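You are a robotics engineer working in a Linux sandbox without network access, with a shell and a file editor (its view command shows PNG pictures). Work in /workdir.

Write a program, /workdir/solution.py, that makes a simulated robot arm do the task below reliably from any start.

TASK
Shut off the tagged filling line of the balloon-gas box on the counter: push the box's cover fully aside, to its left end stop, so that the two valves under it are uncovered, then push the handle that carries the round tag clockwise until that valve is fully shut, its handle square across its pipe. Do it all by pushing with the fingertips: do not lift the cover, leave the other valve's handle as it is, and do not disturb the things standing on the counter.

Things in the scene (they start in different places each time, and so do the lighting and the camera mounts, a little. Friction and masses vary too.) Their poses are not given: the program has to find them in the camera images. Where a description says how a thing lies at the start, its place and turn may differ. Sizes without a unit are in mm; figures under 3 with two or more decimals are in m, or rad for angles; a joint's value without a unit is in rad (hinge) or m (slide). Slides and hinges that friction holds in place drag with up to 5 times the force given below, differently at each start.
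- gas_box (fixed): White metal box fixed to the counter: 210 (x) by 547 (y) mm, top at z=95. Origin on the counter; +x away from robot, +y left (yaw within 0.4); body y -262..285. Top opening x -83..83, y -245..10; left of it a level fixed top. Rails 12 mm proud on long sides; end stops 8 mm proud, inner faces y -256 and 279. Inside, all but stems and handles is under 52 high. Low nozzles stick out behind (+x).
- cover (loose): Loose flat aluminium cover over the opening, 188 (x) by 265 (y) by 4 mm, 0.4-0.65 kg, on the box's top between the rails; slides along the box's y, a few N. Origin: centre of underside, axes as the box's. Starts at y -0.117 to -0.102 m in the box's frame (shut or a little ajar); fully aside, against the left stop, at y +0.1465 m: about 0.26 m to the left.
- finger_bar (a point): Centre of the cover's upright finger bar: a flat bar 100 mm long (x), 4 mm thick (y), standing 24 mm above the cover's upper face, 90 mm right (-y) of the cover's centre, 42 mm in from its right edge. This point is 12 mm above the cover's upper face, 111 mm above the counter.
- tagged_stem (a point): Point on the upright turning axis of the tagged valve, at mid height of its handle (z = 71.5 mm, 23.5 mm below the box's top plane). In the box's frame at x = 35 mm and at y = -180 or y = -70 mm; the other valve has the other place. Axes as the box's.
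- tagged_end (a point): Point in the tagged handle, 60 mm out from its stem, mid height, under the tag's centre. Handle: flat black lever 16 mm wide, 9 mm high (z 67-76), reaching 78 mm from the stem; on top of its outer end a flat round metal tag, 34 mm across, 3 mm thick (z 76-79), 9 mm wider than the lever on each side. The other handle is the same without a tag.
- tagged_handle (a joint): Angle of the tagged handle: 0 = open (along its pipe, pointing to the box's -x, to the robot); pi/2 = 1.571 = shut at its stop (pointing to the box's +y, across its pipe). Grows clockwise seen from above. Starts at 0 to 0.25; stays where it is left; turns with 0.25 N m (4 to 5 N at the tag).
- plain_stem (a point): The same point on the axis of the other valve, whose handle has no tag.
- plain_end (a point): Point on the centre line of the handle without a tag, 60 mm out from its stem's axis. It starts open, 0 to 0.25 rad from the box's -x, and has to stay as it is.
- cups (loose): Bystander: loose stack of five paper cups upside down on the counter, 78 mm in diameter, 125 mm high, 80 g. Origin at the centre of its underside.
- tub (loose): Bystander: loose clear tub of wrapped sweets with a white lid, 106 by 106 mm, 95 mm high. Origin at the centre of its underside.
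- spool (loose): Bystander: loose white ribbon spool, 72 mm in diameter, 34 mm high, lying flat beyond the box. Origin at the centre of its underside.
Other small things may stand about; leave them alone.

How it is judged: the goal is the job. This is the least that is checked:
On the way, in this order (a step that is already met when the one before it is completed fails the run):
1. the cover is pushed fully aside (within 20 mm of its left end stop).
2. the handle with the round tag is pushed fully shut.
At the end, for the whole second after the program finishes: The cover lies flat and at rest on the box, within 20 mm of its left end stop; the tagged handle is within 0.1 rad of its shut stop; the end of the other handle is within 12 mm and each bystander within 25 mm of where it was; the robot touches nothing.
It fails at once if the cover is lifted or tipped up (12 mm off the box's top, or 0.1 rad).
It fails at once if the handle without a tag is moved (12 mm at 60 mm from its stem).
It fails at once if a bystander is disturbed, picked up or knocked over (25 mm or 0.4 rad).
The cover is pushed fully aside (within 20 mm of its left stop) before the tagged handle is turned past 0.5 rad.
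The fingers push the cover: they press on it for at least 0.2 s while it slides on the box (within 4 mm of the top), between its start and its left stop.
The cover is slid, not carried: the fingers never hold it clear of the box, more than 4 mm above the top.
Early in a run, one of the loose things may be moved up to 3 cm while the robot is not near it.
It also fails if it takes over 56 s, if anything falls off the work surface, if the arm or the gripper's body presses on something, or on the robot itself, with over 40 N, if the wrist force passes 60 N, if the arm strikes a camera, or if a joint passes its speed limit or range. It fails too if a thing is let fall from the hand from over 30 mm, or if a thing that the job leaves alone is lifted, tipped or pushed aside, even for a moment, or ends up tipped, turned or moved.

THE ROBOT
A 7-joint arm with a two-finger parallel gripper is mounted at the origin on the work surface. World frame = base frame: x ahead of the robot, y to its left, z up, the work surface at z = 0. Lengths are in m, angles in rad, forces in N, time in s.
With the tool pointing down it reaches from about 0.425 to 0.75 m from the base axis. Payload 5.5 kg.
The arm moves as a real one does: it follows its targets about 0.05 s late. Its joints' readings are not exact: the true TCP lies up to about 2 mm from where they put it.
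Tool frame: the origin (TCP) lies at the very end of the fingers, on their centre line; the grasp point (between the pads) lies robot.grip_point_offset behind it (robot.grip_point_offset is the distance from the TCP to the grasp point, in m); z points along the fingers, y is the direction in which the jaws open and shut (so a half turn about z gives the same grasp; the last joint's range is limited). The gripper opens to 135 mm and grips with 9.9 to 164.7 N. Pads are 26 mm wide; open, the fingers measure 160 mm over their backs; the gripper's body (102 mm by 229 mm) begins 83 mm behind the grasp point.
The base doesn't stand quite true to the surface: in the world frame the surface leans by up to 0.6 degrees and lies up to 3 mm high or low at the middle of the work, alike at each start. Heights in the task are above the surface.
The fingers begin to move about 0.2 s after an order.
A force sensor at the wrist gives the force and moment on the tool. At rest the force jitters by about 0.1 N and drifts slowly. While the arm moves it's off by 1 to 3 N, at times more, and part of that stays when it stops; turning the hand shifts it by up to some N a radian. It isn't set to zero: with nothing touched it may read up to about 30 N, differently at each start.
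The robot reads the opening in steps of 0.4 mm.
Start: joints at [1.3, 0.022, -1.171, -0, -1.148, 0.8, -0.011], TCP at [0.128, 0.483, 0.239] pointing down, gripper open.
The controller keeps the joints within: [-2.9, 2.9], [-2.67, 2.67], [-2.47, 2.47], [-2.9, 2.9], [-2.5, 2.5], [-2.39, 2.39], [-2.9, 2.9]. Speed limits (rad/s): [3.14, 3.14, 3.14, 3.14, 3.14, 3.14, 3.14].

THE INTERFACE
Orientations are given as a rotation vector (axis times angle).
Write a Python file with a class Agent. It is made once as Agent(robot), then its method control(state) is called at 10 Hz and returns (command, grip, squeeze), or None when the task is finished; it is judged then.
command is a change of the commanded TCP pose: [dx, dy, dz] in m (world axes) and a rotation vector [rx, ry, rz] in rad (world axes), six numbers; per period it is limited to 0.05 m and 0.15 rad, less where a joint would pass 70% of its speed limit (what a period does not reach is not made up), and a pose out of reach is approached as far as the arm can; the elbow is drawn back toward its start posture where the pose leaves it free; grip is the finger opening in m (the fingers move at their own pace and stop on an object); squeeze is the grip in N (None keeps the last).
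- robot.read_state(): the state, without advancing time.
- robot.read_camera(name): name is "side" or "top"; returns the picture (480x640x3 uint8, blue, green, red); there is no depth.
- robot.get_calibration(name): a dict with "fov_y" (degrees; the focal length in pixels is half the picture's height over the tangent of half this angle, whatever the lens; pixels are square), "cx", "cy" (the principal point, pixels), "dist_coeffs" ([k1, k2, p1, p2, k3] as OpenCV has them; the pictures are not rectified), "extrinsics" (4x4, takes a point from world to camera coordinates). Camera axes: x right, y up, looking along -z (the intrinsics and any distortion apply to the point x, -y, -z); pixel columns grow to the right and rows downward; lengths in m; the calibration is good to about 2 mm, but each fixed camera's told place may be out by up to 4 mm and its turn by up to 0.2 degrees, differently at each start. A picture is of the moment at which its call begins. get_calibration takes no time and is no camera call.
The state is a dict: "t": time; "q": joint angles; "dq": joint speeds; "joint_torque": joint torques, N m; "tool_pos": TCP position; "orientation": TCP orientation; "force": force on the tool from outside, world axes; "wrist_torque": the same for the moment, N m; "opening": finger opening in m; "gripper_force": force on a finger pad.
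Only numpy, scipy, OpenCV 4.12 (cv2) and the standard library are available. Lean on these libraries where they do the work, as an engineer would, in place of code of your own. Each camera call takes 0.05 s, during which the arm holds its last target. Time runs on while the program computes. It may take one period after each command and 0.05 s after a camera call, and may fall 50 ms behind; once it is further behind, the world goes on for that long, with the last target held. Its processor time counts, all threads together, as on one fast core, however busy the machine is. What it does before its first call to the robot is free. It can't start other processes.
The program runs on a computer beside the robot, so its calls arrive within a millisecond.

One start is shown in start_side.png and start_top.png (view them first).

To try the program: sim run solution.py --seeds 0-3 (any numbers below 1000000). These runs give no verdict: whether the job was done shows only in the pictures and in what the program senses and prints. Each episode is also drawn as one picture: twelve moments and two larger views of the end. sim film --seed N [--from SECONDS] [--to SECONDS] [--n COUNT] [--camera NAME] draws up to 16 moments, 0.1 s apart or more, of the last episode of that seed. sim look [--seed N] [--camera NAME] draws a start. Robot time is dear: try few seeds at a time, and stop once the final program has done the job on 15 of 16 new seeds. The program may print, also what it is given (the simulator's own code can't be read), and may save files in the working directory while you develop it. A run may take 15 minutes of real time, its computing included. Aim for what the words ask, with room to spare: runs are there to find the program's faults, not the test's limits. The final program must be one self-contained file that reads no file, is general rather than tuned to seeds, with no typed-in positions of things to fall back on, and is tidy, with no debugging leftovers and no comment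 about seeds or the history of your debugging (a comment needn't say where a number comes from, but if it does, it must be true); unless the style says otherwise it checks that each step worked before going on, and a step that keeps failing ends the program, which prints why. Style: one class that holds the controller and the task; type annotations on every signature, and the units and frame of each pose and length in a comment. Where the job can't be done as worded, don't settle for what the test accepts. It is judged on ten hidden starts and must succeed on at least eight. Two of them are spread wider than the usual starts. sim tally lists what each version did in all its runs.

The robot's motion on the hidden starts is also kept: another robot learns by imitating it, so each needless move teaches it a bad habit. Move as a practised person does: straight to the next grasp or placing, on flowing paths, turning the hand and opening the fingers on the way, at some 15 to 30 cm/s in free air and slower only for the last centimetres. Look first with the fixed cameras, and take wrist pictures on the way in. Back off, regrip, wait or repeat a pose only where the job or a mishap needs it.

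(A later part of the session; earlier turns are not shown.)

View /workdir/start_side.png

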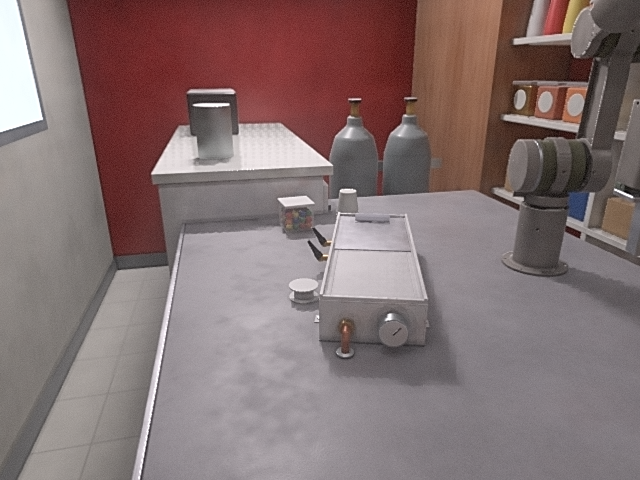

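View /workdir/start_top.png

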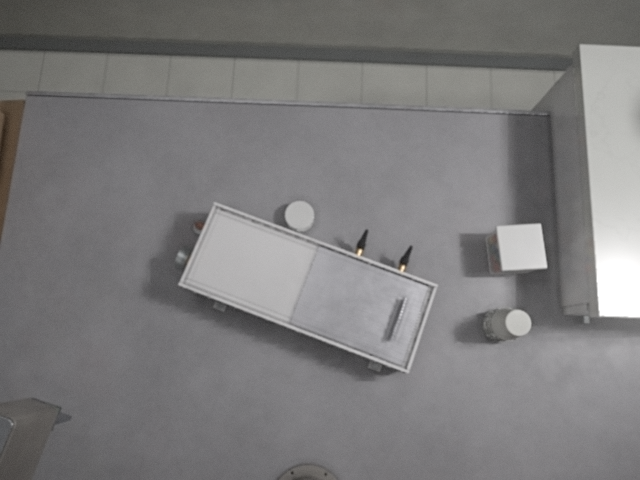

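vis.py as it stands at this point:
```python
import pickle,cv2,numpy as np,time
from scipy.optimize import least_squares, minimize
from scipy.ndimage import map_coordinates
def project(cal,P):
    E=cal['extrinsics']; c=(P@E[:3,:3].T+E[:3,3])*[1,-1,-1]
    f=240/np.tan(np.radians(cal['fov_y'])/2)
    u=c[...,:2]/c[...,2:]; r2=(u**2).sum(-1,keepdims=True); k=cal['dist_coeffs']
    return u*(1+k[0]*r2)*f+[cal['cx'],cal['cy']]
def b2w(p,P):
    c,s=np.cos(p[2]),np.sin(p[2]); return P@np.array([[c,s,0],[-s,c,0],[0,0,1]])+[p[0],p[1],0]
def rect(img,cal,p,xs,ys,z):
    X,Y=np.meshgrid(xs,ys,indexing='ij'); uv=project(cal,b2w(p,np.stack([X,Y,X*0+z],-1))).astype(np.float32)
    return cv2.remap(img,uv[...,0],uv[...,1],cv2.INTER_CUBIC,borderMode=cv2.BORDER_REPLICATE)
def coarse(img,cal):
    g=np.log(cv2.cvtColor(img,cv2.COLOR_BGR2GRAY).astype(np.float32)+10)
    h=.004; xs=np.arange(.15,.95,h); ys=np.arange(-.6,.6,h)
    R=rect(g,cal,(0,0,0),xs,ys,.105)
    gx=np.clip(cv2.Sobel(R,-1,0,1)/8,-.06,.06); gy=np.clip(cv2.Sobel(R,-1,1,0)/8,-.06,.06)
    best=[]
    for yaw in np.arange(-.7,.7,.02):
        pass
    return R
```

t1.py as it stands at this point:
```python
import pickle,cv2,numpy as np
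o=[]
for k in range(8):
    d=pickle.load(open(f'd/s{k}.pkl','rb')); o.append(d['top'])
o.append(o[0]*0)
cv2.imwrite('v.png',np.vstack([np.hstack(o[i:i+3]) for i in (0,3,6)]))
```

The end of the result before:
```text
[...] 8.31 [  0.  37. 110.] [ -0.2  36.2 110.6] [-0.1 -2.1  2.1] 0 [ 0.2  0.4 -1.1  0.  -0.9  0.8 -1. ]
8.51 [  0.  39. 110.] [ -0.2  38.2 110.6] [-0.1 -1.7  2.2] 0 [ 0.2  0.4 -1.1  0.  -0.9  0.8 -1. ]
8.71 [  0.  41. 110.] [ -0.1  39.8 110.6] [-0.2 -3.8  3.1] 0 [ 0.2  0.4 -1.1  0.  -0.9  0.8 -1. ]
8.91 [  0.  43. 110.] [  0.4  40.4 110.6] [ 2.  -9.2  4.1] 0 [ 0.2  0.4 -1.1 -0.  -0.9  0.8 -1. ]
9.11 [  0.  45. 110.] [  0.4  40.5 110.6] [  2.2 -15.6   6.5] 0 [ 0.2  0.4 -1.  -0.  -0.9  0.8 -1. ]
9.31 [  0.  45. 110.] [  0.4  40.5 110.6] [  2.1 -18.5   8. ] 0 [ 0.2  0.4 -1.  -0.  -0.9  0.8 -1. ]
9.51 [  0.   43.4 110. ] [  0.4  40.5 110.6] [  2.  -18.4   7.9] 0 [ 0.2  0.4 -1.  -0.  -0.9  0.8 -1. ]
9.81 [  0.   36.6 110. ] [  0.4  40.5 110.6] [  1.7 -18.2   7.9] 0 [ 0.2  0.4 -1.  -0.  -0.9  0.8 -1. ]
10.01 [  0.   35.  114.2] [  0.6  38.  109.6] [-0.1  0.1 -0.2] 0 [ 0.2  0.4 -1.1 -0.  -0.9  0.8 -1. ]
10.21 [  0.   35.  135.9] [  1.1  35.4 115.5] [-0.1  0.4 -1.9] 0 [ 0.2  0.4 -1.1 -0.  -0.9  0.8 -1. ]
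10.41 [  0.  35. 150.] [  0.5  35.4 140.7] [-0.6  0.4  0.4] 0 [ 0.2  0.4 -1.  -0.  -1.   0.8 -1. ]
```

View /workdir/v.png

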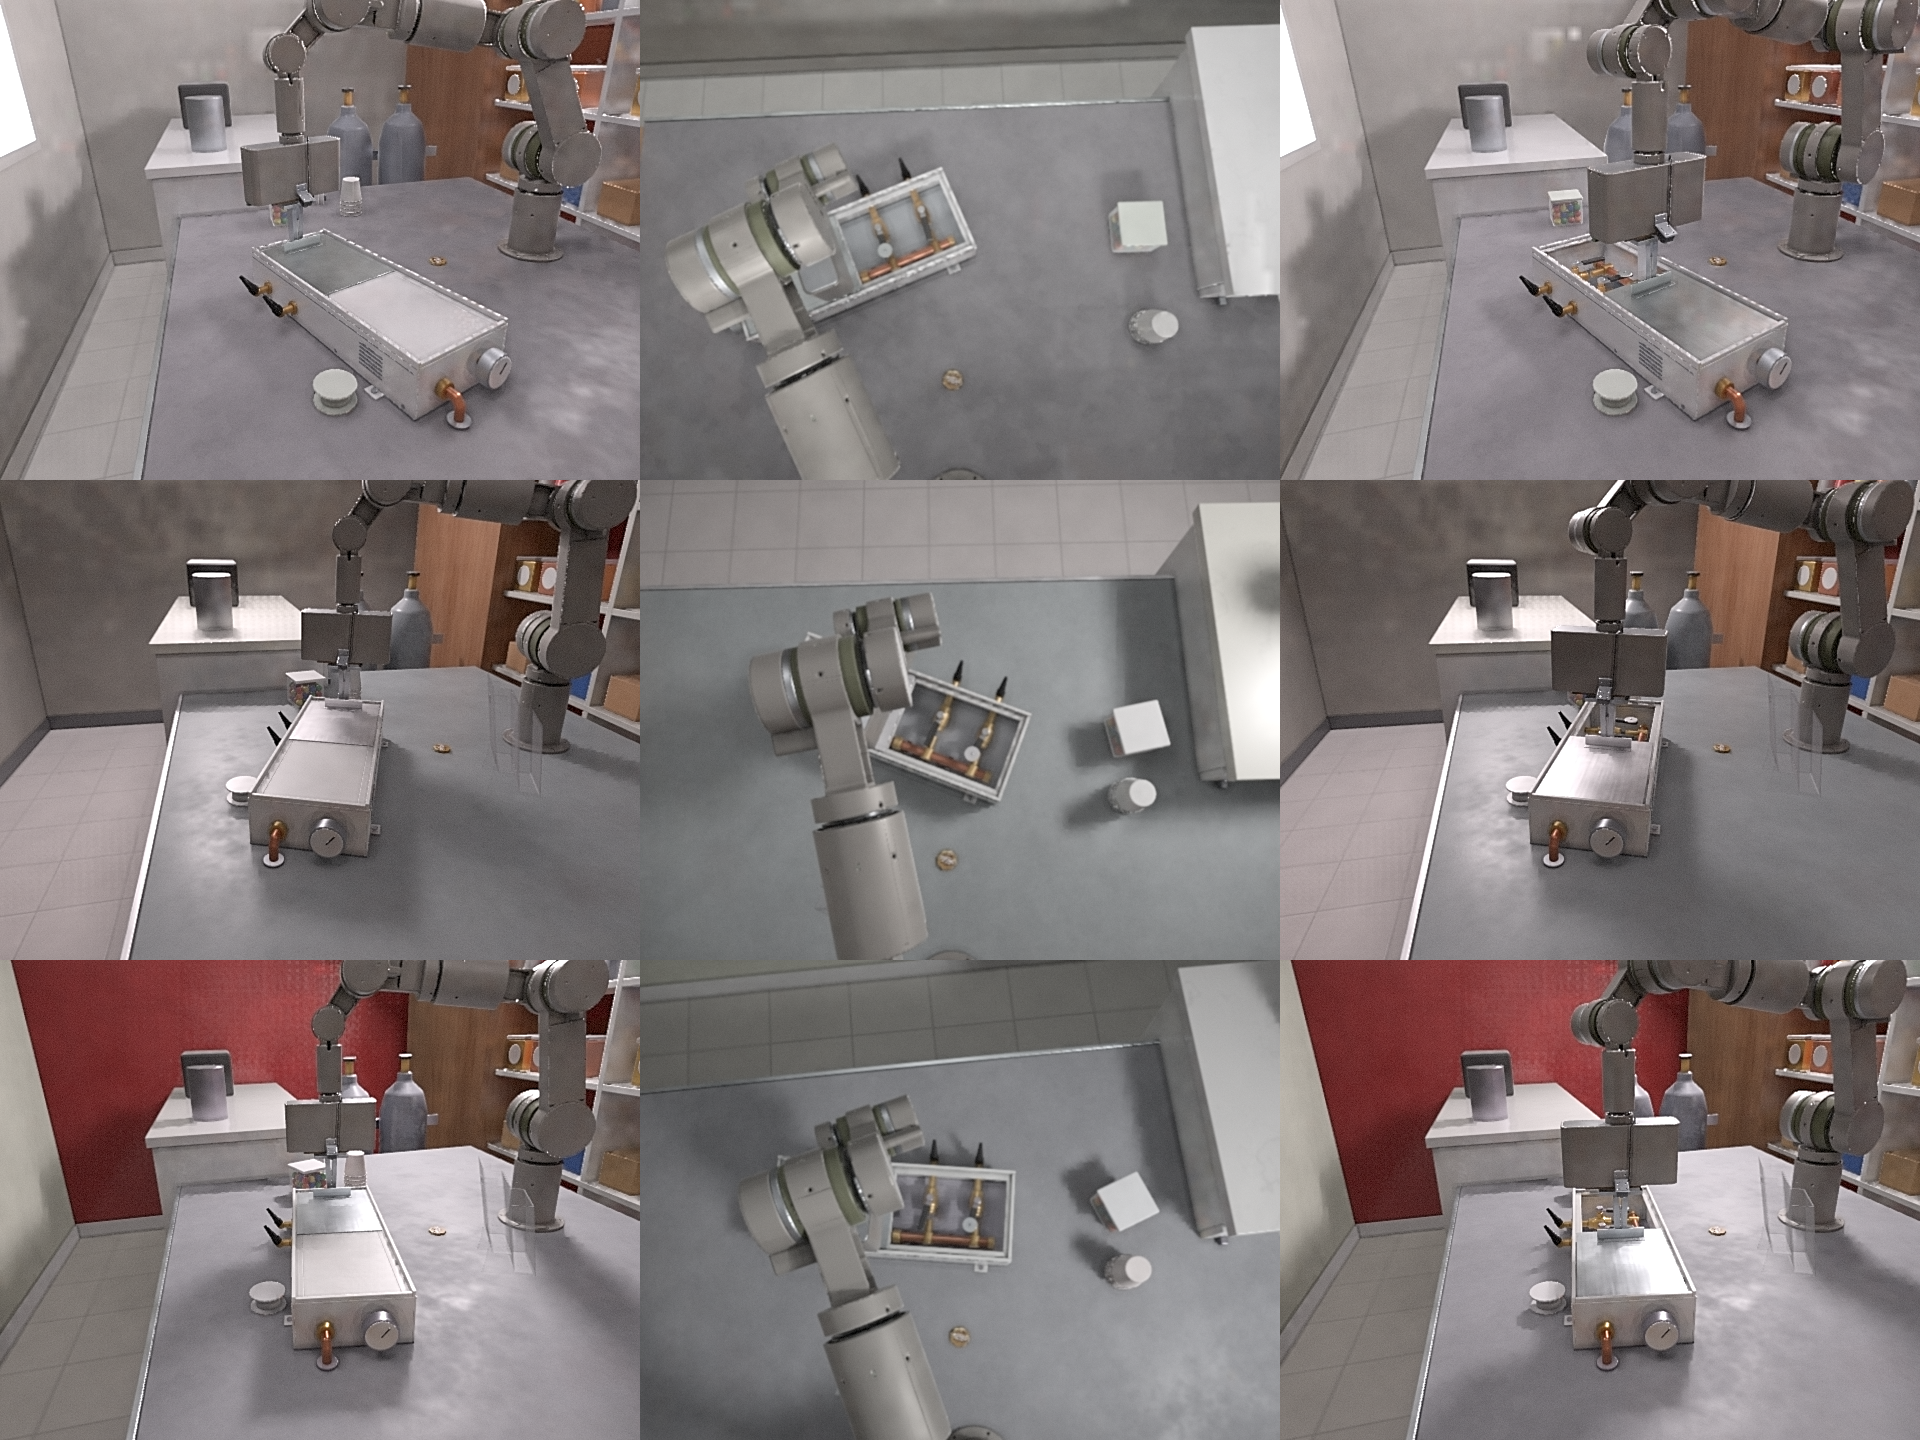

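```bash
cd /workdir; cat > t5.py <<'E'
from vis import *
o=[];o2=[]
for k in range(3):
    p,log,pics,ct,cs=pickle.load(open(f'e/r{k}.pkl','rb'))
    r=rect(pics[2][1],ct,p,np.arange(.11,-.11,-.0005),np.arange(.04,-.28,-.0005),.078)
    for y in (-.07,-.18): cv2.circle(r,(int((.04-y)*2000),150),2,(0,0,255),-1)
    o.append(r)
    st=pics[3][0]; T=st['tool_pos']
    c,s=np.cos(p[2]),np.sin(p[2])
    X,Z=np.meshgrid(np.arange(.16,-.16,-.0005),np.arange(.16,-.06,-.0005))
    P=T+X[...,None]*[c,s,0]+Z[...,None]*[0,0,1]
    uv=project(cs,P).astype(np.float32); r=cv2.remap(pics[3][2],uv[...,0],uv[...,1],cv2.INTER_CUBIC)
    for z in range(0,160,20): cv2.line(r,(250,320-2*z),(260,320-2*z),(0,0,255))
    cv2.circle(r,(320,320),2,(0,0,255),-1)
    o2.append(r)
cv2.imwrite('v.png',np.vstack([np.hstack(o),np.hstack(o2)]))
E
python3 t5.py
```

View /workdir/v.png

View /workdir/pics/film_10_0.png

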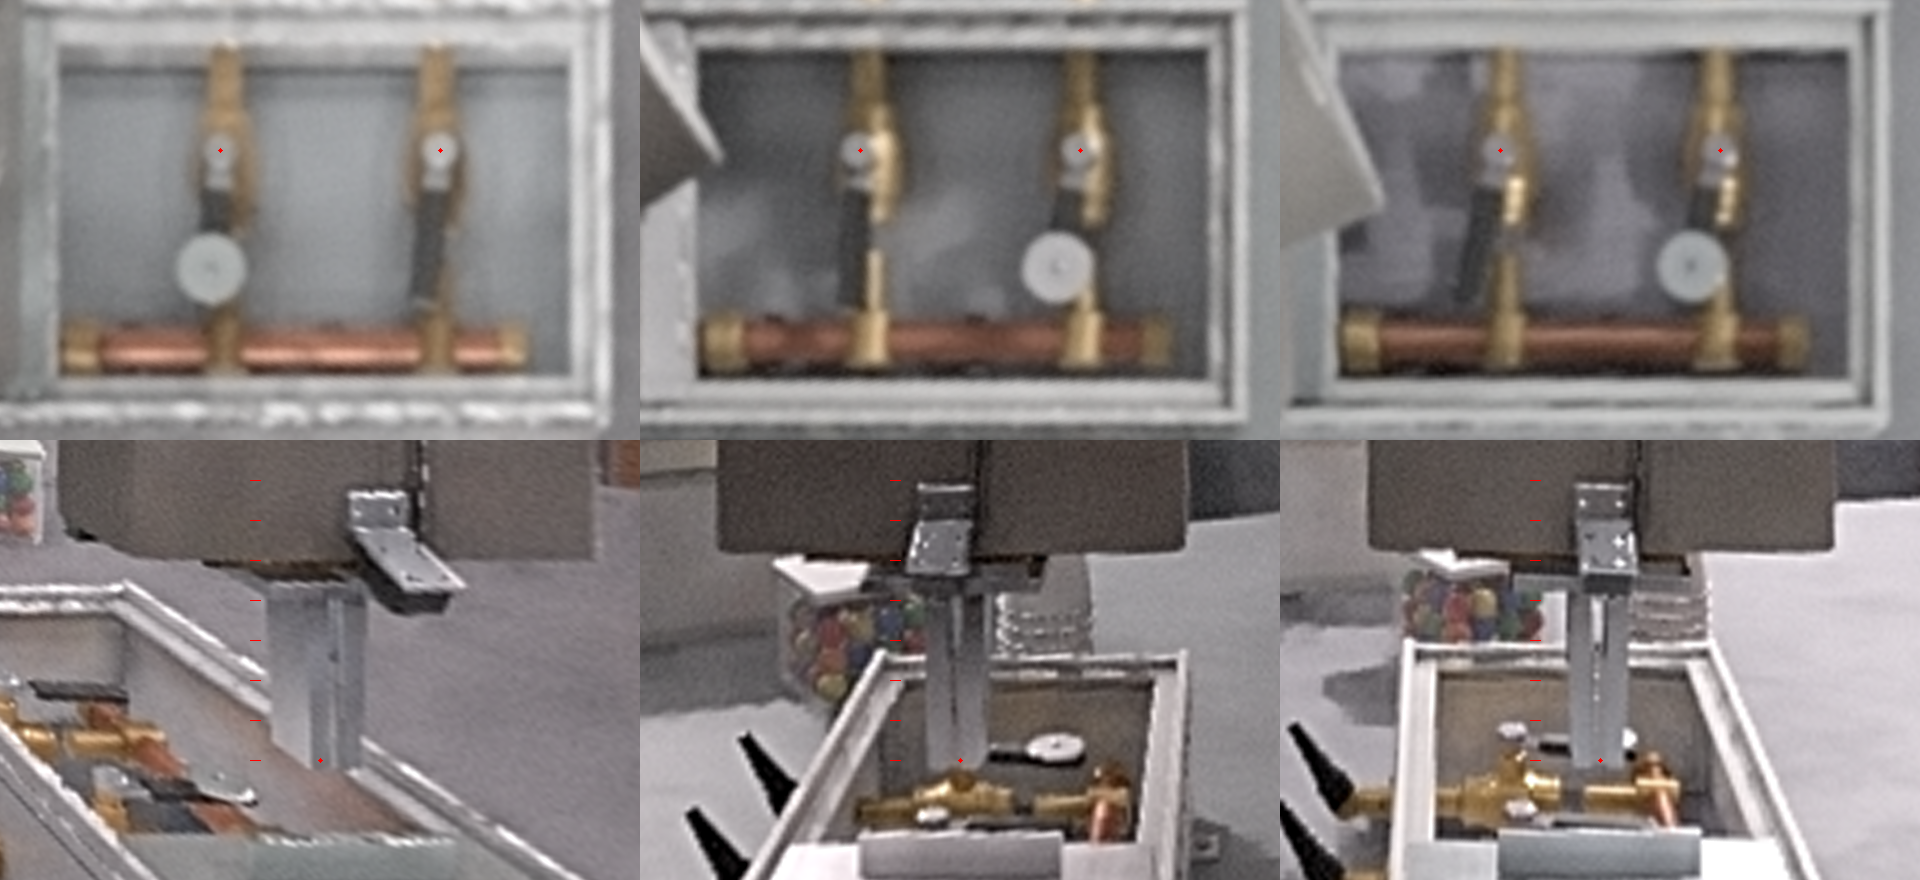

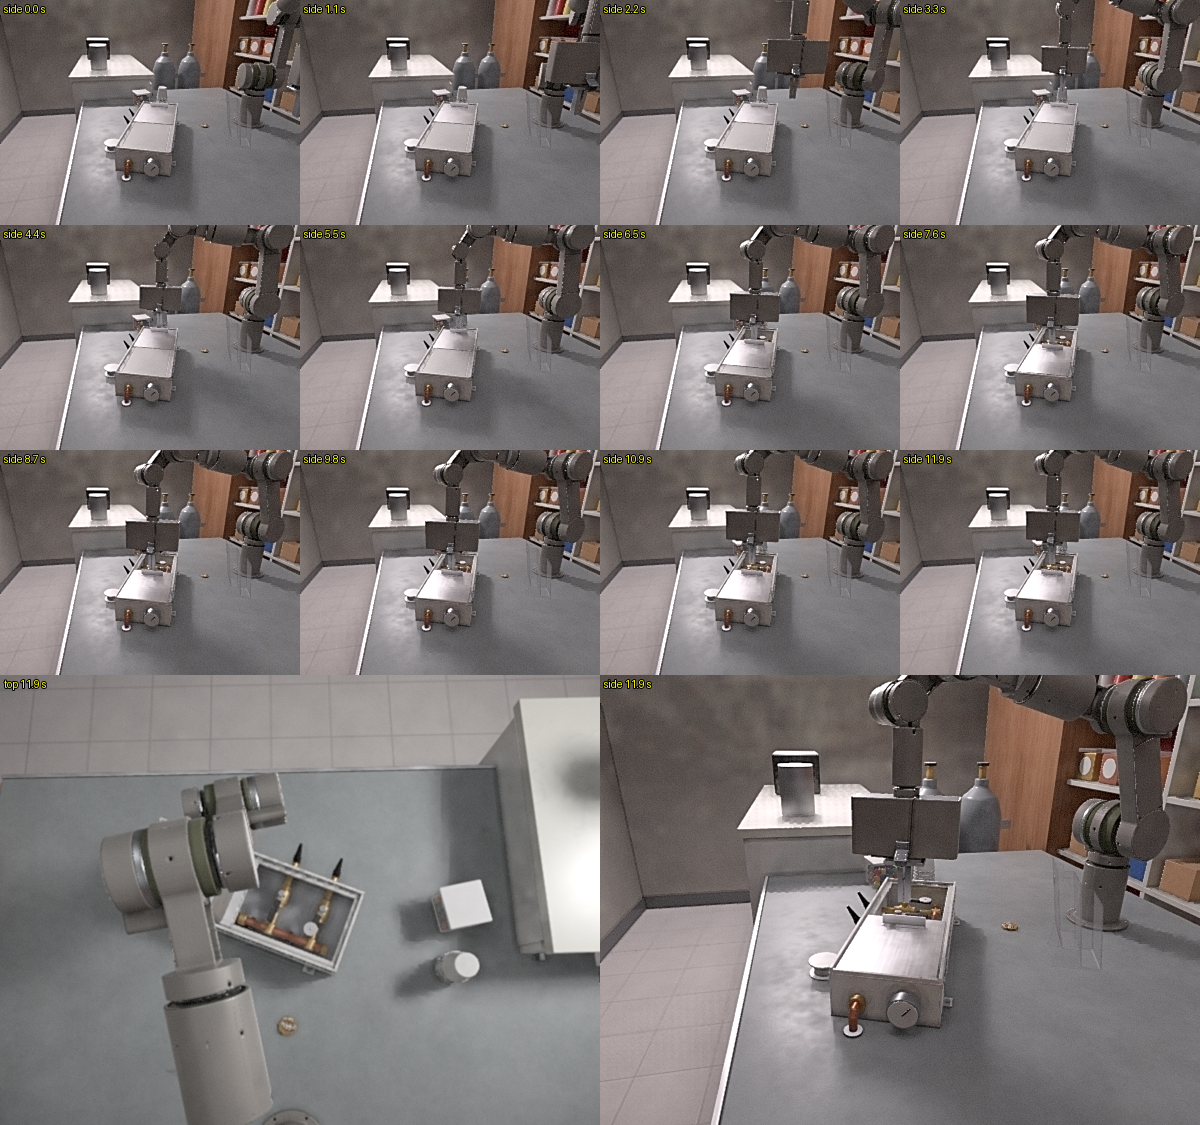

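```bash
cd /workdir; cat > solution.py <<'E'
"""Shut off the tagged filling line: slide the cover aside, then push the tagged handle shut.

Lengths are in m, angles in rad, forces in N, times in s.
World frame: the robot's base frame.
Box frame: origin on the counter, +x away from the robot, +y left along the rails, +z up.
A box pose is (x, y, yaw) of the box frame in the world frame.
A hand pose is (x, y, z, turn): the TCP in the box frame, fingers pointing down, and the hand's
clockwise turn seen from above. At turn 0 the flat side of the shut fingers faces the box's +y;
at any turn it lies flat against a handle that stands at the same angle.
"""
from typing import Any, Generator, Optional

import cv2
import numpy as np
from scipy.optimize import least_squares
from scipy.spatial.transform import Rotation

Array = np.ndarray
Steps = Generator[Array, None, None]    # yields one command per control period
Attempt = Generator[Array, None, bool]  # the same, and returns whether it worked

# The box (m, box frame).
BOX_HALF_WIDTH = 0.105
BOX_ENDS = (-0.262, 0.285)
BOX_TOP = 0.095
RAIL_X, RAIL_Z = 0.1005, 0.107          # centre line and top of the rails
STOP_YS, STOP_Z = (-0.259, 0.282), 0.103  # centre lines and top of the end stops
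BAR_SHUT_Y = -0.2155                    # right face of the finger bar, cover at its right stop
BAR_ASIDE_Y = 0.0545                    # the same face, cover at its left stop
STEM_X, STEM_YS = 0.035, (-0.180, -0.070)
TAG_ARM, TAG_RADIUS, TAG_Z = 0.060, 0.017, 0.079
LEVER_Z = 0.076
PIPE_Z = 0.040
OPEN_MAX, SHUT = 0.25, np.pi / 2        # rad, handle angles

# The fingertips (m; heights in the box frame).
FINGER_HALF = 0.013                     # from the TCP to the pushing side of the fingers
SQUEEZE = 40.0                          # N, keeps the fingers shut
COVER_PUSH_Z = 0.110                    # above the cover and its stops, below the bar's top
HANDLE_PUSH_Z = 0.064                   # above the pipes, below the lever
CLEAR_Z = 0.150                         # above everything on the box
PUSH_ARM = 0.056                        # from the stem, along the handle
ENTRY_GAP = 0.010                       # left between fingers and thing on the way down

# Motion.
PERIOD = 0.1                            # s
FREE_SPEED, COVER_SPEED, HANDLE_SPEED, CREEP_SPEED = 0.28, 0.17, 0.08, 0.015  # m/s
ACCELERATION = 0.5                      # m/s^2
STOP_WINDOW = 0.012                     # m, how far a stop may lie from where it is expected
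STOP_RISE = 7.0                         # N over the sliding drag that marks a stop
BUMP_FORCE, HANDLE_FORCE = 15.0, 38.0   # N, most allowed off and on the handle
ATTEMPTS = 3


class Agent:
    """Finds the box with the top camera and pushes cover and handle until their stops are felt."""

    def __init__(self, robot: Any) -> None:
        self.robot = robot
        self.calibration: dict = {}
        self.state: dict = {}
        self.seen_box = np.zeros(3)     # box pose as the camera sees it
        self.box = np.zeros(3)          # box pose as the arm feels it
        self.target = np.zeros(4)       # commanded hand pose
        self.free_force = np.zeros(3)   # N, world axes: the sensor's reading with nothing touched
        self.task = self._run()

    def control(self, state: dict) -> Optional[tuple[Array, float, float]]:
        self.state = state
        command = next(self.task, None)
        return None if command is None else (command, 0.0, SQUEEZE)

    # ---------------------------------------------------------------- task

    def _run(self) -> Steps:
        self.calibration = self.robot.get_calibration("top")
        if not any(self._find_box() for _ in range(ATTEMPTS)):
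            print("Giving up: the box was not found in the top picture.")
            return
        self.target = self._hand()
        self.free_force = self.state["force"].copy()

        for _ in range(ATTEMPTS):
            if (yield from self._push_cover()):
                break
            yield from self._withdraw()
        else:
            print("Giving up: the cover did not reach its left stop.")
            return

        valve = self._find_tagged_valve()
        for _ in range(ATTEMPTS - 1):
            if valve is None:
                yield from self._clear_view()
                valve = self._find_tagged_valve()
        if valve is None:
            print("Giving up: could not tell which handle carries the tag.")
            return

        stem_y, angle = valve
        for _ in range(ATTEMPTS):
            shut = yield from self._push_handle(stem_y, angle)
            yield from self._withdraw()
            if shut:
                print("Done: the cover is aside and the tagged valve is shut.")
                return
        print("Giving up: the tagged handle did not reach its shut stop.")

    def _push_cover(self) -> Attempt:
        """Come down right of wherever the finger bar can be, and slide it to the left stop."""
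        entry = np.array([0.0, BAR_SHUT_Y - FINGER_HALF - ENTRY_GAP / 2, COVER_PUSH_Z, 0.0])
        stop = np.array([0.0, BAR_ASIDE_Y - FINGER_HALF, COVER_PUSH_Z, 0.0])
        above, left = entry + [0, 0, 0.025, 0], np.array([0.0, 1.0, 0.0, 0.0])
        legs = [(self._swing(above), FREE_SPEED),
                (self._rounded([above, entry, stop - STOP_WINDOW * left], 0.010), COVER_SPEED)]
        if not (yield from self._follow(legs, BUMP_FORCE, CREEP_SPEED)):
            print("The fingers were blocked before the cover was aside.")
            return False
        if not (yield from self._feel_stop(stop, left, 2 * BUMP_FORCE)):
            print("The cover's stop was not felt where it should be.")
            return False
        # The stop places the box along its rails better than the camera does.
        self._shift_box(self._hand()[1] - stop[1])
        return True

    def _push_handle(self, stem_y: float, angle: float) -> Attempt:
        """Dip in right of the tag of the valve at stem_y (box frame) and swing it shut."""
        touch = self._on_handle(stem_y, angle)
        entry = touch - ENTRY_GAP * self._facing(angle)
        above = np.array([*entry[:2], COVER_PUSH_Z, angle])
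        over = np.array([*entry[:2], self.target[2], angle])
        way_in = np.vstack([self._rounded([self.target, over, above - [0, 0, 0.025, 0]], 0.060),
                            self._rounded([above - [0, 0, 0.025, 0], entry, touch], 0.007)])
        last = SHUT - STOP_WINDOW / TAG_ARM
        arc = np.array([self._on_handle(stem_y, a) for a in np.linspace(angle, last, 100)])
        legs = [(way_in, FREE_SPEED), (arc, HANDLE_SPEED)]
        if not (yield from self._follow(legs, HANDLE_FORCE, CREEP_SPEED)):
            print("The fingers were blocked before the handle was shut.")
            return False
        stop = self._on_handle(stem_y, SHUT)
        heading = (stop - arc[-1]) / np.linalg.norm((stop - arc[-1])[:3])
        if not (yield from self._feel_stop(stop, heading, HANDLE_FORCE)):
            print("The handle's stop was not felt where it should be.")
            return False
        return True

    def _withdraw(self) -> Steps:
        """Ease off whatever the fingers push, and rise clear of the box."""
        back = self._hand() - 0.006 * self._facing(self.target[3])
        back[2:] = self.target[2:]
        up = np.array([*back[:2], max(CLEAR_Z, back[2] + 0.02), back[3]])
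        yield from self._follow([(self._rounded([self.target, back, up], 0.005), FREE_SPEED)])

    def _clear_view(self) -> Steps:
        """Move the arm further left, out of the top camera's view of the valves."""
        if self.target[2] < CLEAR_Z - 0.001:
            yield from self._withdraw()
        aside = self.target + [0, 0.10, 0, 0]
        yield from self._follow([(np.linspace(self.target, aside, 50), FREE_SPEED)])

    # ---------------------------------------------------------------- paths (hand poses)

    @staticmethod
    def _facing(turn: float) -> Array:
        """Unit step of a hand pose toward where the fingers' pushing side faces."""
        return np.array([np.sin(turn), np.cos(turn), 0.0, 0.0])

    def _on_handle(self, stem_y: float, angle: float) -> Array:
        """Hand pose that touches the tag's rim when the handle stands at this angle."""
        on_lever = np.array([STEM_X - PUSH_ARM * np.cos(angle), stem_y + PUSH_ARM * np.sin(angle),
                             HANDLE_PUSH_Z, angle])
        return on_lever - (TAG_RADIUS + FINGER_HALF) * self._facing(angle)

    @staticmethod
    def _bezier(start: Array, corner: Array, end: Array) -> Array:
        u = np.linspace(0.0, 1.0, 120)[:, None]
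        return (1 - u) ** 2 * start + 2 * u * (1 - u) * corner + u ** 2 * end

    def _rounded(self, poses: list[Array], cut: float) -> Array:
        """Path through three hand poses that cuts the corner from up to `cut` m on either side."""
        start, corner, end = poses
        before, after = (corner + (p - corner) * cut / max(np.linalg.norm((p - corner)[:3]), cut)
                         for p in (start, end))
        return np.vstack([np.linspace(start, before, 60), self._bezier(before, corner, after),
                          np.linspace(after, end, 60)])

    def _swing(self, end: Array) -> Array:
        """Path round the robot's base, within the arm's reach, that comes down on `end`."""
        polar = []  # (distance from the base axis, bearing, z, turn), world frame
        for pose in (self.target, end):
            x, y, z = self._to_world(self.box, pose[:3])
            polar.append(np.array([np.hypot(x, y), np.arctan2(y, x), z, pose[3]]))
        corner = np.array([*polar[1][:2], end[2] + 0.12, end[3]])
        radius, bearing, z, turn = self._bezier(polar[0], corner, polar[1]).T
        points = np.column_stack([radius * np.cos(bearing), radius * np.sin(bearing), z])
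        return np.column_stack([self._to_box(self.box, points), turn])

    @staticmethod
    def _schedule(legs: list[tuple[Array, float]], end_speed: float) -> Array:
        """Hand poses, one per period, along legs given as (path, top speed in m/s)."""
        dense = np.vstack([np.column_stack([p, np.full(len(p), v)]) for p, v in legs])
        run = np.r_[0.0, np.cumsum(np.linalg.norm(np.diff(dense[:, :3], axis=0), axis=1))]
        s, ds = np.linspace(0.0, run[-1], int(run[-1] / 0.001) + 3, retstep=True)
        even = np.column_stack([np.interp(s, run, column) for column in dense.T])
        bend = np.linalg.norm(np.gradient(np.gradient(even[:, :3], ds, axis=0), ds, axis=0), axis=1)
        cap = np.minimum(even[:, 4] ** 2, 2 * ACCELERATION / (bend + 1e-6))  # on speed squared
        cap[0], cap[-1] = 0.0, end_speed ** 2
        ramp = 2 * ACCELERATION * s
        cap = np.minimum.accumulate(cap - ramp) + ramp
        cap = np.minimum.accumulate((cap + ramp)[::-1])[::-1] - ramp
        speed = np.sqrt(np.maximum(cap, 0.0))
        time = np.r_[0.0, np.cumsum(2 * ds / (speed[1:] + speed[:-1]))]
        ticks = np.linspace(0.0, time[-1], int(np.ceil(time[-1] / PERIOD)) + 1)[1:]
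        return np.column_stack([np.interp(ticks, time, column) for column in even[:, :4].T])

    # ---------------------------------------------------------------- control

    def _follow(self, legs: list[tuple[Array, float]], max_force: float = np.inf,
                end_speed: float = 0.0) -> Attempt:
        """Move along the legs; False as soon as the fingers are blocked."""
        for tick, pose in enumerate(self._schedule(legs, end_speed)):
            yield self._command(pose)
            force = self._force()
            easing_off = tick < 3  # the load of the last push takes a moment to go
            landed = force[2] > min(max_force, BUMP_FORCE + np.hypot(*force[:2]))
            if not easing_off and (landed or np.linalg.norm(force) > max_force):
                return False
        return True

    def _feel_stop(self, stop: Array, heading: Array, max_force: float) -> Attempt:
        """Creep along `heading` (hand pose per m); True if a stop is felt near the pose `stop`."""
        facing = self._facing(stop[3])[:3]
        step = CREEP_SPEED * PERIOD
        drag, short = np.inf, np.inf  # N of sliding friction; m still to go to the expected stop
        for _ in range(int(3 * STOP_WINDOW / step)):
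            load = -self._force() @ facing
            before, short = short, (stop - self._hand())[:3] @ facing
            drag = min(drag, load)
            if load > max_force or (load > drag + STOP_RISE and before - short < step / 2):
                return bool(abs(short) < STOP_WINDOW)
            pose = self.target + step * heading
            pose[3] = min(pose[3], stop[3])
            yield self._command(pose)
        return False

    def _command(self, pose: Array) -> Array:
        """Command (world axes) that moves the target to this hand pose."""
        move = self._to_world(self.box, pose[:3]) - self._to_world(self.box, self.target[:3])
        turn = pose[3] - self.target[3]
        self.target = pose.copy()
        return np.array([*move, 0.0, 0.0, -turn])

    def _hand(self) -> Array:
        """Measured hand pose."""
        tool_x = Rotation.from_rotvec(self.state["orientation"]).apply([1.0, 0.0, 0.0])
        x, y, _ = self._to_box(self.box * [0, 0, 1], tool_x)
        return np.array([*self._to_box(self.box, self.state["tool_pos"]), np.arctan2(-x, -y)])

    def _force(self) -> Array:
        """Force on the fingers, N, box axes."""
        return self._to_box(self.box * [0, 0, 1], self.state["force"] - self.free_force)

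    def _shift_box(self, dy: float) -> None:
        """Move the box frame by dy m along its own y, without moving the arm."""
        self.box[:2] = self._to_world(self.box, np.array([0.0, dy, 0.0]))[:2]
        self.target[1] -= dy

    @staticmethod
    def _to_world(box: Array, points: Array) -> Array:
        """Points (..., 3) from the frame of this box pose to the world frame."""
        return points @ Rotation.from_euler("z", box[2]).as_matrix().T + [box[0], box[1], 0.0]

    @staticmethod
    def _to_box(box: Array, points: Array) -> Array:
        """Points (..., 3) from the world frame to the frame of this box pose."""
        return (points - [box[0], box[1], 0.0]) @ Rotation.from_euler("z", box[2]).as_matrix()

    # ---------------------------------------------------------------- vision

    def _sample(self, image: Array, box: Array, x: Array, y: Array, z: float) -> Array:
        """Top picture's values at a 2-D array of points (x, y, z) in the frame of this box pose."""
        lens = self.calibration
        points = self._to_world(box, np.stack(np.broadcast_arrays(x, y, z), axis=-1))
        seen = (points @ lens["extrinsics"][:3, :3].T + lens["extrinsics"][:3, 3]) * [1, -1, -1]
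        focal = image.shape[0] / 2 / np.tan(np.radians(lens["fov_y"]) / 2)
        matrix = np.array([[focal, 0, lens["cx"]], [0, focal, lens["cy"]], [0, 0, 1]])
        pixels = cv2.projectPoints(seen.reshape(-1, 1, 3), np.zeros(3), np.zeros(3), matrix,
                                   np.asarray(lens["dist_coeffs"], float))[0]
        pixels = pixels.reshape(*points.shape[:2], 2).astype(np.float32)
        return cv2.remap(image, pixels, None, cv2.INTER_LINEAR, borderMode=cv2.BORDER_REPLICATE)

    def _find_box(self) -> bool:
        """Set the box pose from a top picture; False if its rails and stops do not fit."""
        gray = cv2.cvtColor(self.robot.read_camera("top"), cv2.COLOR_BGR2GRAY).astype(np.float32)
        for box in self._box_candidates(gray):
            for reach in (0.016, 0.005):
                box, misfit = self._fit_rim(gray, box, reach)
            if np.mean(misfit < 0.002) > 0.7:
                self.seen_box, self.box = box, box.copy()
                return True
        return False

    def _box_candidates(self, gray: Array) -> list[Array]:
        """Box poses at which a bright rectangle of the box's size fits best, the best first."""
        cell = 0.006  # m, of a map of the counter in the world frame, at the rails' height
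        xs, ys = np.arange(0.1, 1.0, cell), np.arange(-0.6, 0.7, cell)
        plan = self._sample(cv2.GaussianBlur(gray, (0, 0), 1.0), np.zeros(3),
                            xs[:, None], ys[None, :], RAIL_Z)
        half_x = round(BOX_HALF_WIDTH / cell)
        half_y = round((BOX_ENDS[1] - BOX_ENDS[0]) / 2 / cell)
        found = []
        for yaw in np.arange(-0.75, 0.76, 0.03):
            warp = cv2.getRotationMatrix2D((len(ys) / 2, len(xs) / 2), np.degrees(yaw), 1.0)
            turned = cv2.warpAffine(plan, warp, plan.shape[::-1], borderMode=cv2.BORDER_REPLICATE,
                                    flags=cv2.INTER_LINEAR | cv2.WARP_INVERSE_MAP)
            score = np.zeros_like(turned)
            for axis, half, window in ((0, half_x, (2 * half_y, 1)), (1, half_y, (1, 2 * half_x))):
                rise = np.clip(np.roll(turned, -1, axis) - np.roll(turned, 1, axis), -25, 25)
                rise = cv2.blur(rise, window)
                score += np.roll(rise, half, axis) - np.roll(rise, -half, axis)
            _, best, _, place = cv2.minMaxLoc(score)
            column, row = warp @ [*place, 1.0]
            middle = np.array([xs[0] + row * cell, ys[0] + column * cell, yaw])
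            origin = self._to_world(middle, np.array([0.0, -np.mean(BOX_ENDS), 0.0]))
            found.append((best, np.array([*origin[:2], yaw])))
        return [box for _, box in sorted(found, key=lambda item: -item[0])[:4]]

    def _fit_rim(self, gray: Array, box: Array, reach: float) -> tuple[Array, Array]:
        """Fit the box pose to the bright lines of its rails and stops, sought within `reach` m.

        Returns the pose and the misfit (m) of each piece of line.
        """
        cell, flank, per_piece = 0.0005, 12, 8  # m; cells to a line's darker sides; samples
        offsets = cell * np.arange(-round(reach / cell) - flank, round(reach / cell) + flank + 1)
        lines = [(0, x, RAIL_Z, np.linspace(-0.25, 0.27, 8 * per_piece)) for x in (-RAIL_X, RAIL_X)]
        lines += [(1, y, STOP_Z, np.linspace(-0.09, 0.09, 4 * per_piece)) for y in STOP_YS]
        points, axes, places = [], [], []
        for axis, place, z, along in lines:
            grid = [place + offsets[:, None], along[None, :]]
            strip = self._sample(gray, box, grid[axis], grid[1 - axis], z)
            profile = strip.reshape(len(offsets), -1, per_piece).mean(axis=2)
            ridge = 2 * profile[flank:-flank] - profile[:-2 * flank] - profile[2 * flank:]
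            peaks = [place + offsets[flank + ridge.argmax(axis=0)],
                     along.reshape(-1, per_piece).mean(axis=1)]
            points += [(x, y, z) for x, y in zip(peaks[axis], peaks[1 - axis])]
            axes += [axis] * len(peaks[0])
            places += [place] * len(peaks[0])
        world = self._to_world(box, np.array(points))
        fit = least_squares(lambda pose: self._to_box(pose, world)[range(len(axes)), axes] - places,
                            box, loss="soft_l1", f_scale=0.001)
        return fit.x, np.abs(fit.fun)

    def _find_tagged_valve(self) -> Optional[tuple[float, float]]:
        """The tagged valve's stem y (box frame) and handle angle, or None if it is not plain.

        One valve in view is enough: if its handle is bare, the tag is on the other one.
        """
        image = self.robot.read_camera("top").astype(np.float32)
        gray = cv2.cvtColor(image, cv2.COLOR_BGR2GRAY)
        in_view = [y for y in STEM_YS if self._pipes_in_view(image, y)]
        shine = {y: self._end_shine(gray, y) for y in in_view}
        tagged = [y for y in in_view if shine[y] > 1.5]
        bare = [y for y in in_view if shine[y] < 1.25]
        if len(tagged) == 1:
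            return tagged[0], self._tag_angle(gray, tagged[0])
        if len(bare) == 1 and not tagged:
            return next(y for y in STEM_YS if y != bare[0]), 0.0
        return None

    def _pipes_in_view(self, image: Array, stem_y: float) -> bool:
        """Whether brass or copper shows at both ends of this valve's line, so the arm hides neither."""
        across = stem_y + np.linspace(-0.015, 0.015, 16)[None, :]
        for x in (-0.050, 0.050):
            patch = self._sample(image, self.seen_box, x + np.linspace(-0.015, 0.015, 16)[:, None],
                                 across, PIPE_Z)
            blue, red = patch[..., 0], patch[..., 2]
            if np.mean(red > 1.45 * blue + 5) < 0.15:
                return False
        return True

    def _end_shine(self, gray: Array, stem_y: float) -> float:
        """Brightness of this handle's outer end over that of its black neck: about 1 if bare."""
        angles = np.linspace(-0.05, OPEN_MAX + 0.05, 15)[:, None]
        neck, end = (self._sample(gray, self.seen_box, STEM_X - radii * np.cos(angles),
                                  stem_y + radii * np.sin(angles), LEVER_Z).mean(axis=1)
                     for radii in (np.linspace(0.025, 0.038, 8), np.linspace(0.051, 0.069, 10)))
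        on_lever = np.abs(angles[:, 0] - angles[neck.argmin(), 0]) < 0.11
        return float(end[on_lever].min() / max(neck.min(), 1.0))

    def _tag_angle(self, gray: Array, stem_y: float) -> float:
        """Handle angle at which the tag's rim fits the picture best."""
        angles = np.linspace(0.0, OPEN_MAX, 26)[:, None]
        rim = np.linspace(0.0, 2 * np.pi, 32, endpoint=False)
        inner, outer = (self._sample(gray, self.seen_box,
                                     STEM_X - TAG_ARM * np.cos(angles) + radius * np.cos(rim),
                                     stem_y + TAG_ARM * np.sin(angles) + radius * np.sin(rim), TAG_Z)
                        for radius in (TAG_RADIUS - 0.003, TAG_RADIUS + 0.003))
        return float(angles[(inner - outer).mean(axis=1).argmax(), 0])
E
cat > mkdev.sh <<'E'
cat solution.py > dev.py
cat >> dev.py <<'F'

import pickle, os
_A=Agent
class Agent(_A):
    def __init__(s,r):
        s.log=[]; s.pics=[]
        class W:
            def get_calibration(_,n): return r.get_calibration(n)
            def read_camera(_,n):
                im=r.read_camera(n); s.pics.append(im); return im
        s.rr=r; super().__init__(W())
    def _shift_box(s,dy): print('dy %.1f'%(dy*1e3)); super()._shift_box(dy)
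    def _feel_stop(s,stop,h,m):
        r=yield from super()._feel_stop(stop,h,m)
        print('stop',r,'t=%.1f'%s.state['t'],((s._hand()-stop)*1e3).round(1),s._force().round(1)); return r
    def _end_shine(s,g,y):
        r=super()._end_shine(g,y); print('shine',y,round(r,2)); return r
    def _find_tagged_valve(s):
        r=super()._find_tagged_valve(); print('valve',r,'box',s.seen_box.round(3)); return r
    def control(s,st):
        c=super().control(st)
        s.log.append((st['t'],s.target.copy(),s._hand(),s._force(),st['q']))
        if c is None:
            pickle.dump(dict(box=s.seen_box,log=s.log,pics=s.pics,cal=s.calibration,side=s.rr.read_camera('side'),cs=s.rr.get_calibration('side')),open('/workdir/f/%.3f_%.3f.pkl'%tuple(s.seen_box[:2]),'wb'))
        return c
F
E
mkdir -p f; cat > t6.py <<'E'
import pickle,time,numpy as np,solution as S
class R:
    def read_camera(s,n): return s.im
r=R(); a=S.Agent(r)
for k in range(8):
    d=pickle.load(open(f'd/s{k}.pkl','rb')); r.im=d['top']; a.calibration=d['ctop']; t=time.process_time(); print(a._find_box(),(a.box*1e3).round(1),time.process_time()-t)
for k in range(3):
    p,log,pics,ct,cs=pickle.load(open(f'e/r{k}.pkl','rb')); r.im=pics[2][1]; a.calibration=ct; a.seen_box=p;t=time.process_time()
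    print(a._find_tagged_valve(),time.process_time()-t,[a._end_shine(r.im.mean(2).astype('f'),y) for y in S.STEM_YS])
E
python3 t6.py
```

```text
True [ 605.7   89.2 -387.7] 0.0555509970000001
True [580.  225.1 358.7] 0.04789610200000016
True [ 578.4  132.  -326. ] 0.046575784999999925
True [ 525.8   85.5 -338.7] 0.04553444900000003
True [ 581.6  113.9 -173.3] 0.04553627400000004
True [564.3   5.2  67.1] 0.04405213200000002
True [540.3  74.2 -96.7] 0.048043135999999986
True [ 566.   140.8 -216.9] 0.049234154000000085
None 0.004049391999999985 [1.0256434679031372, 2.3523895740509033]
None 0.002554271999999802 [2.7126593589782715, 1.0169388055801392]
None 0.0025330680000001937 [2.4097745418548584, 0.9487981200218201]
```

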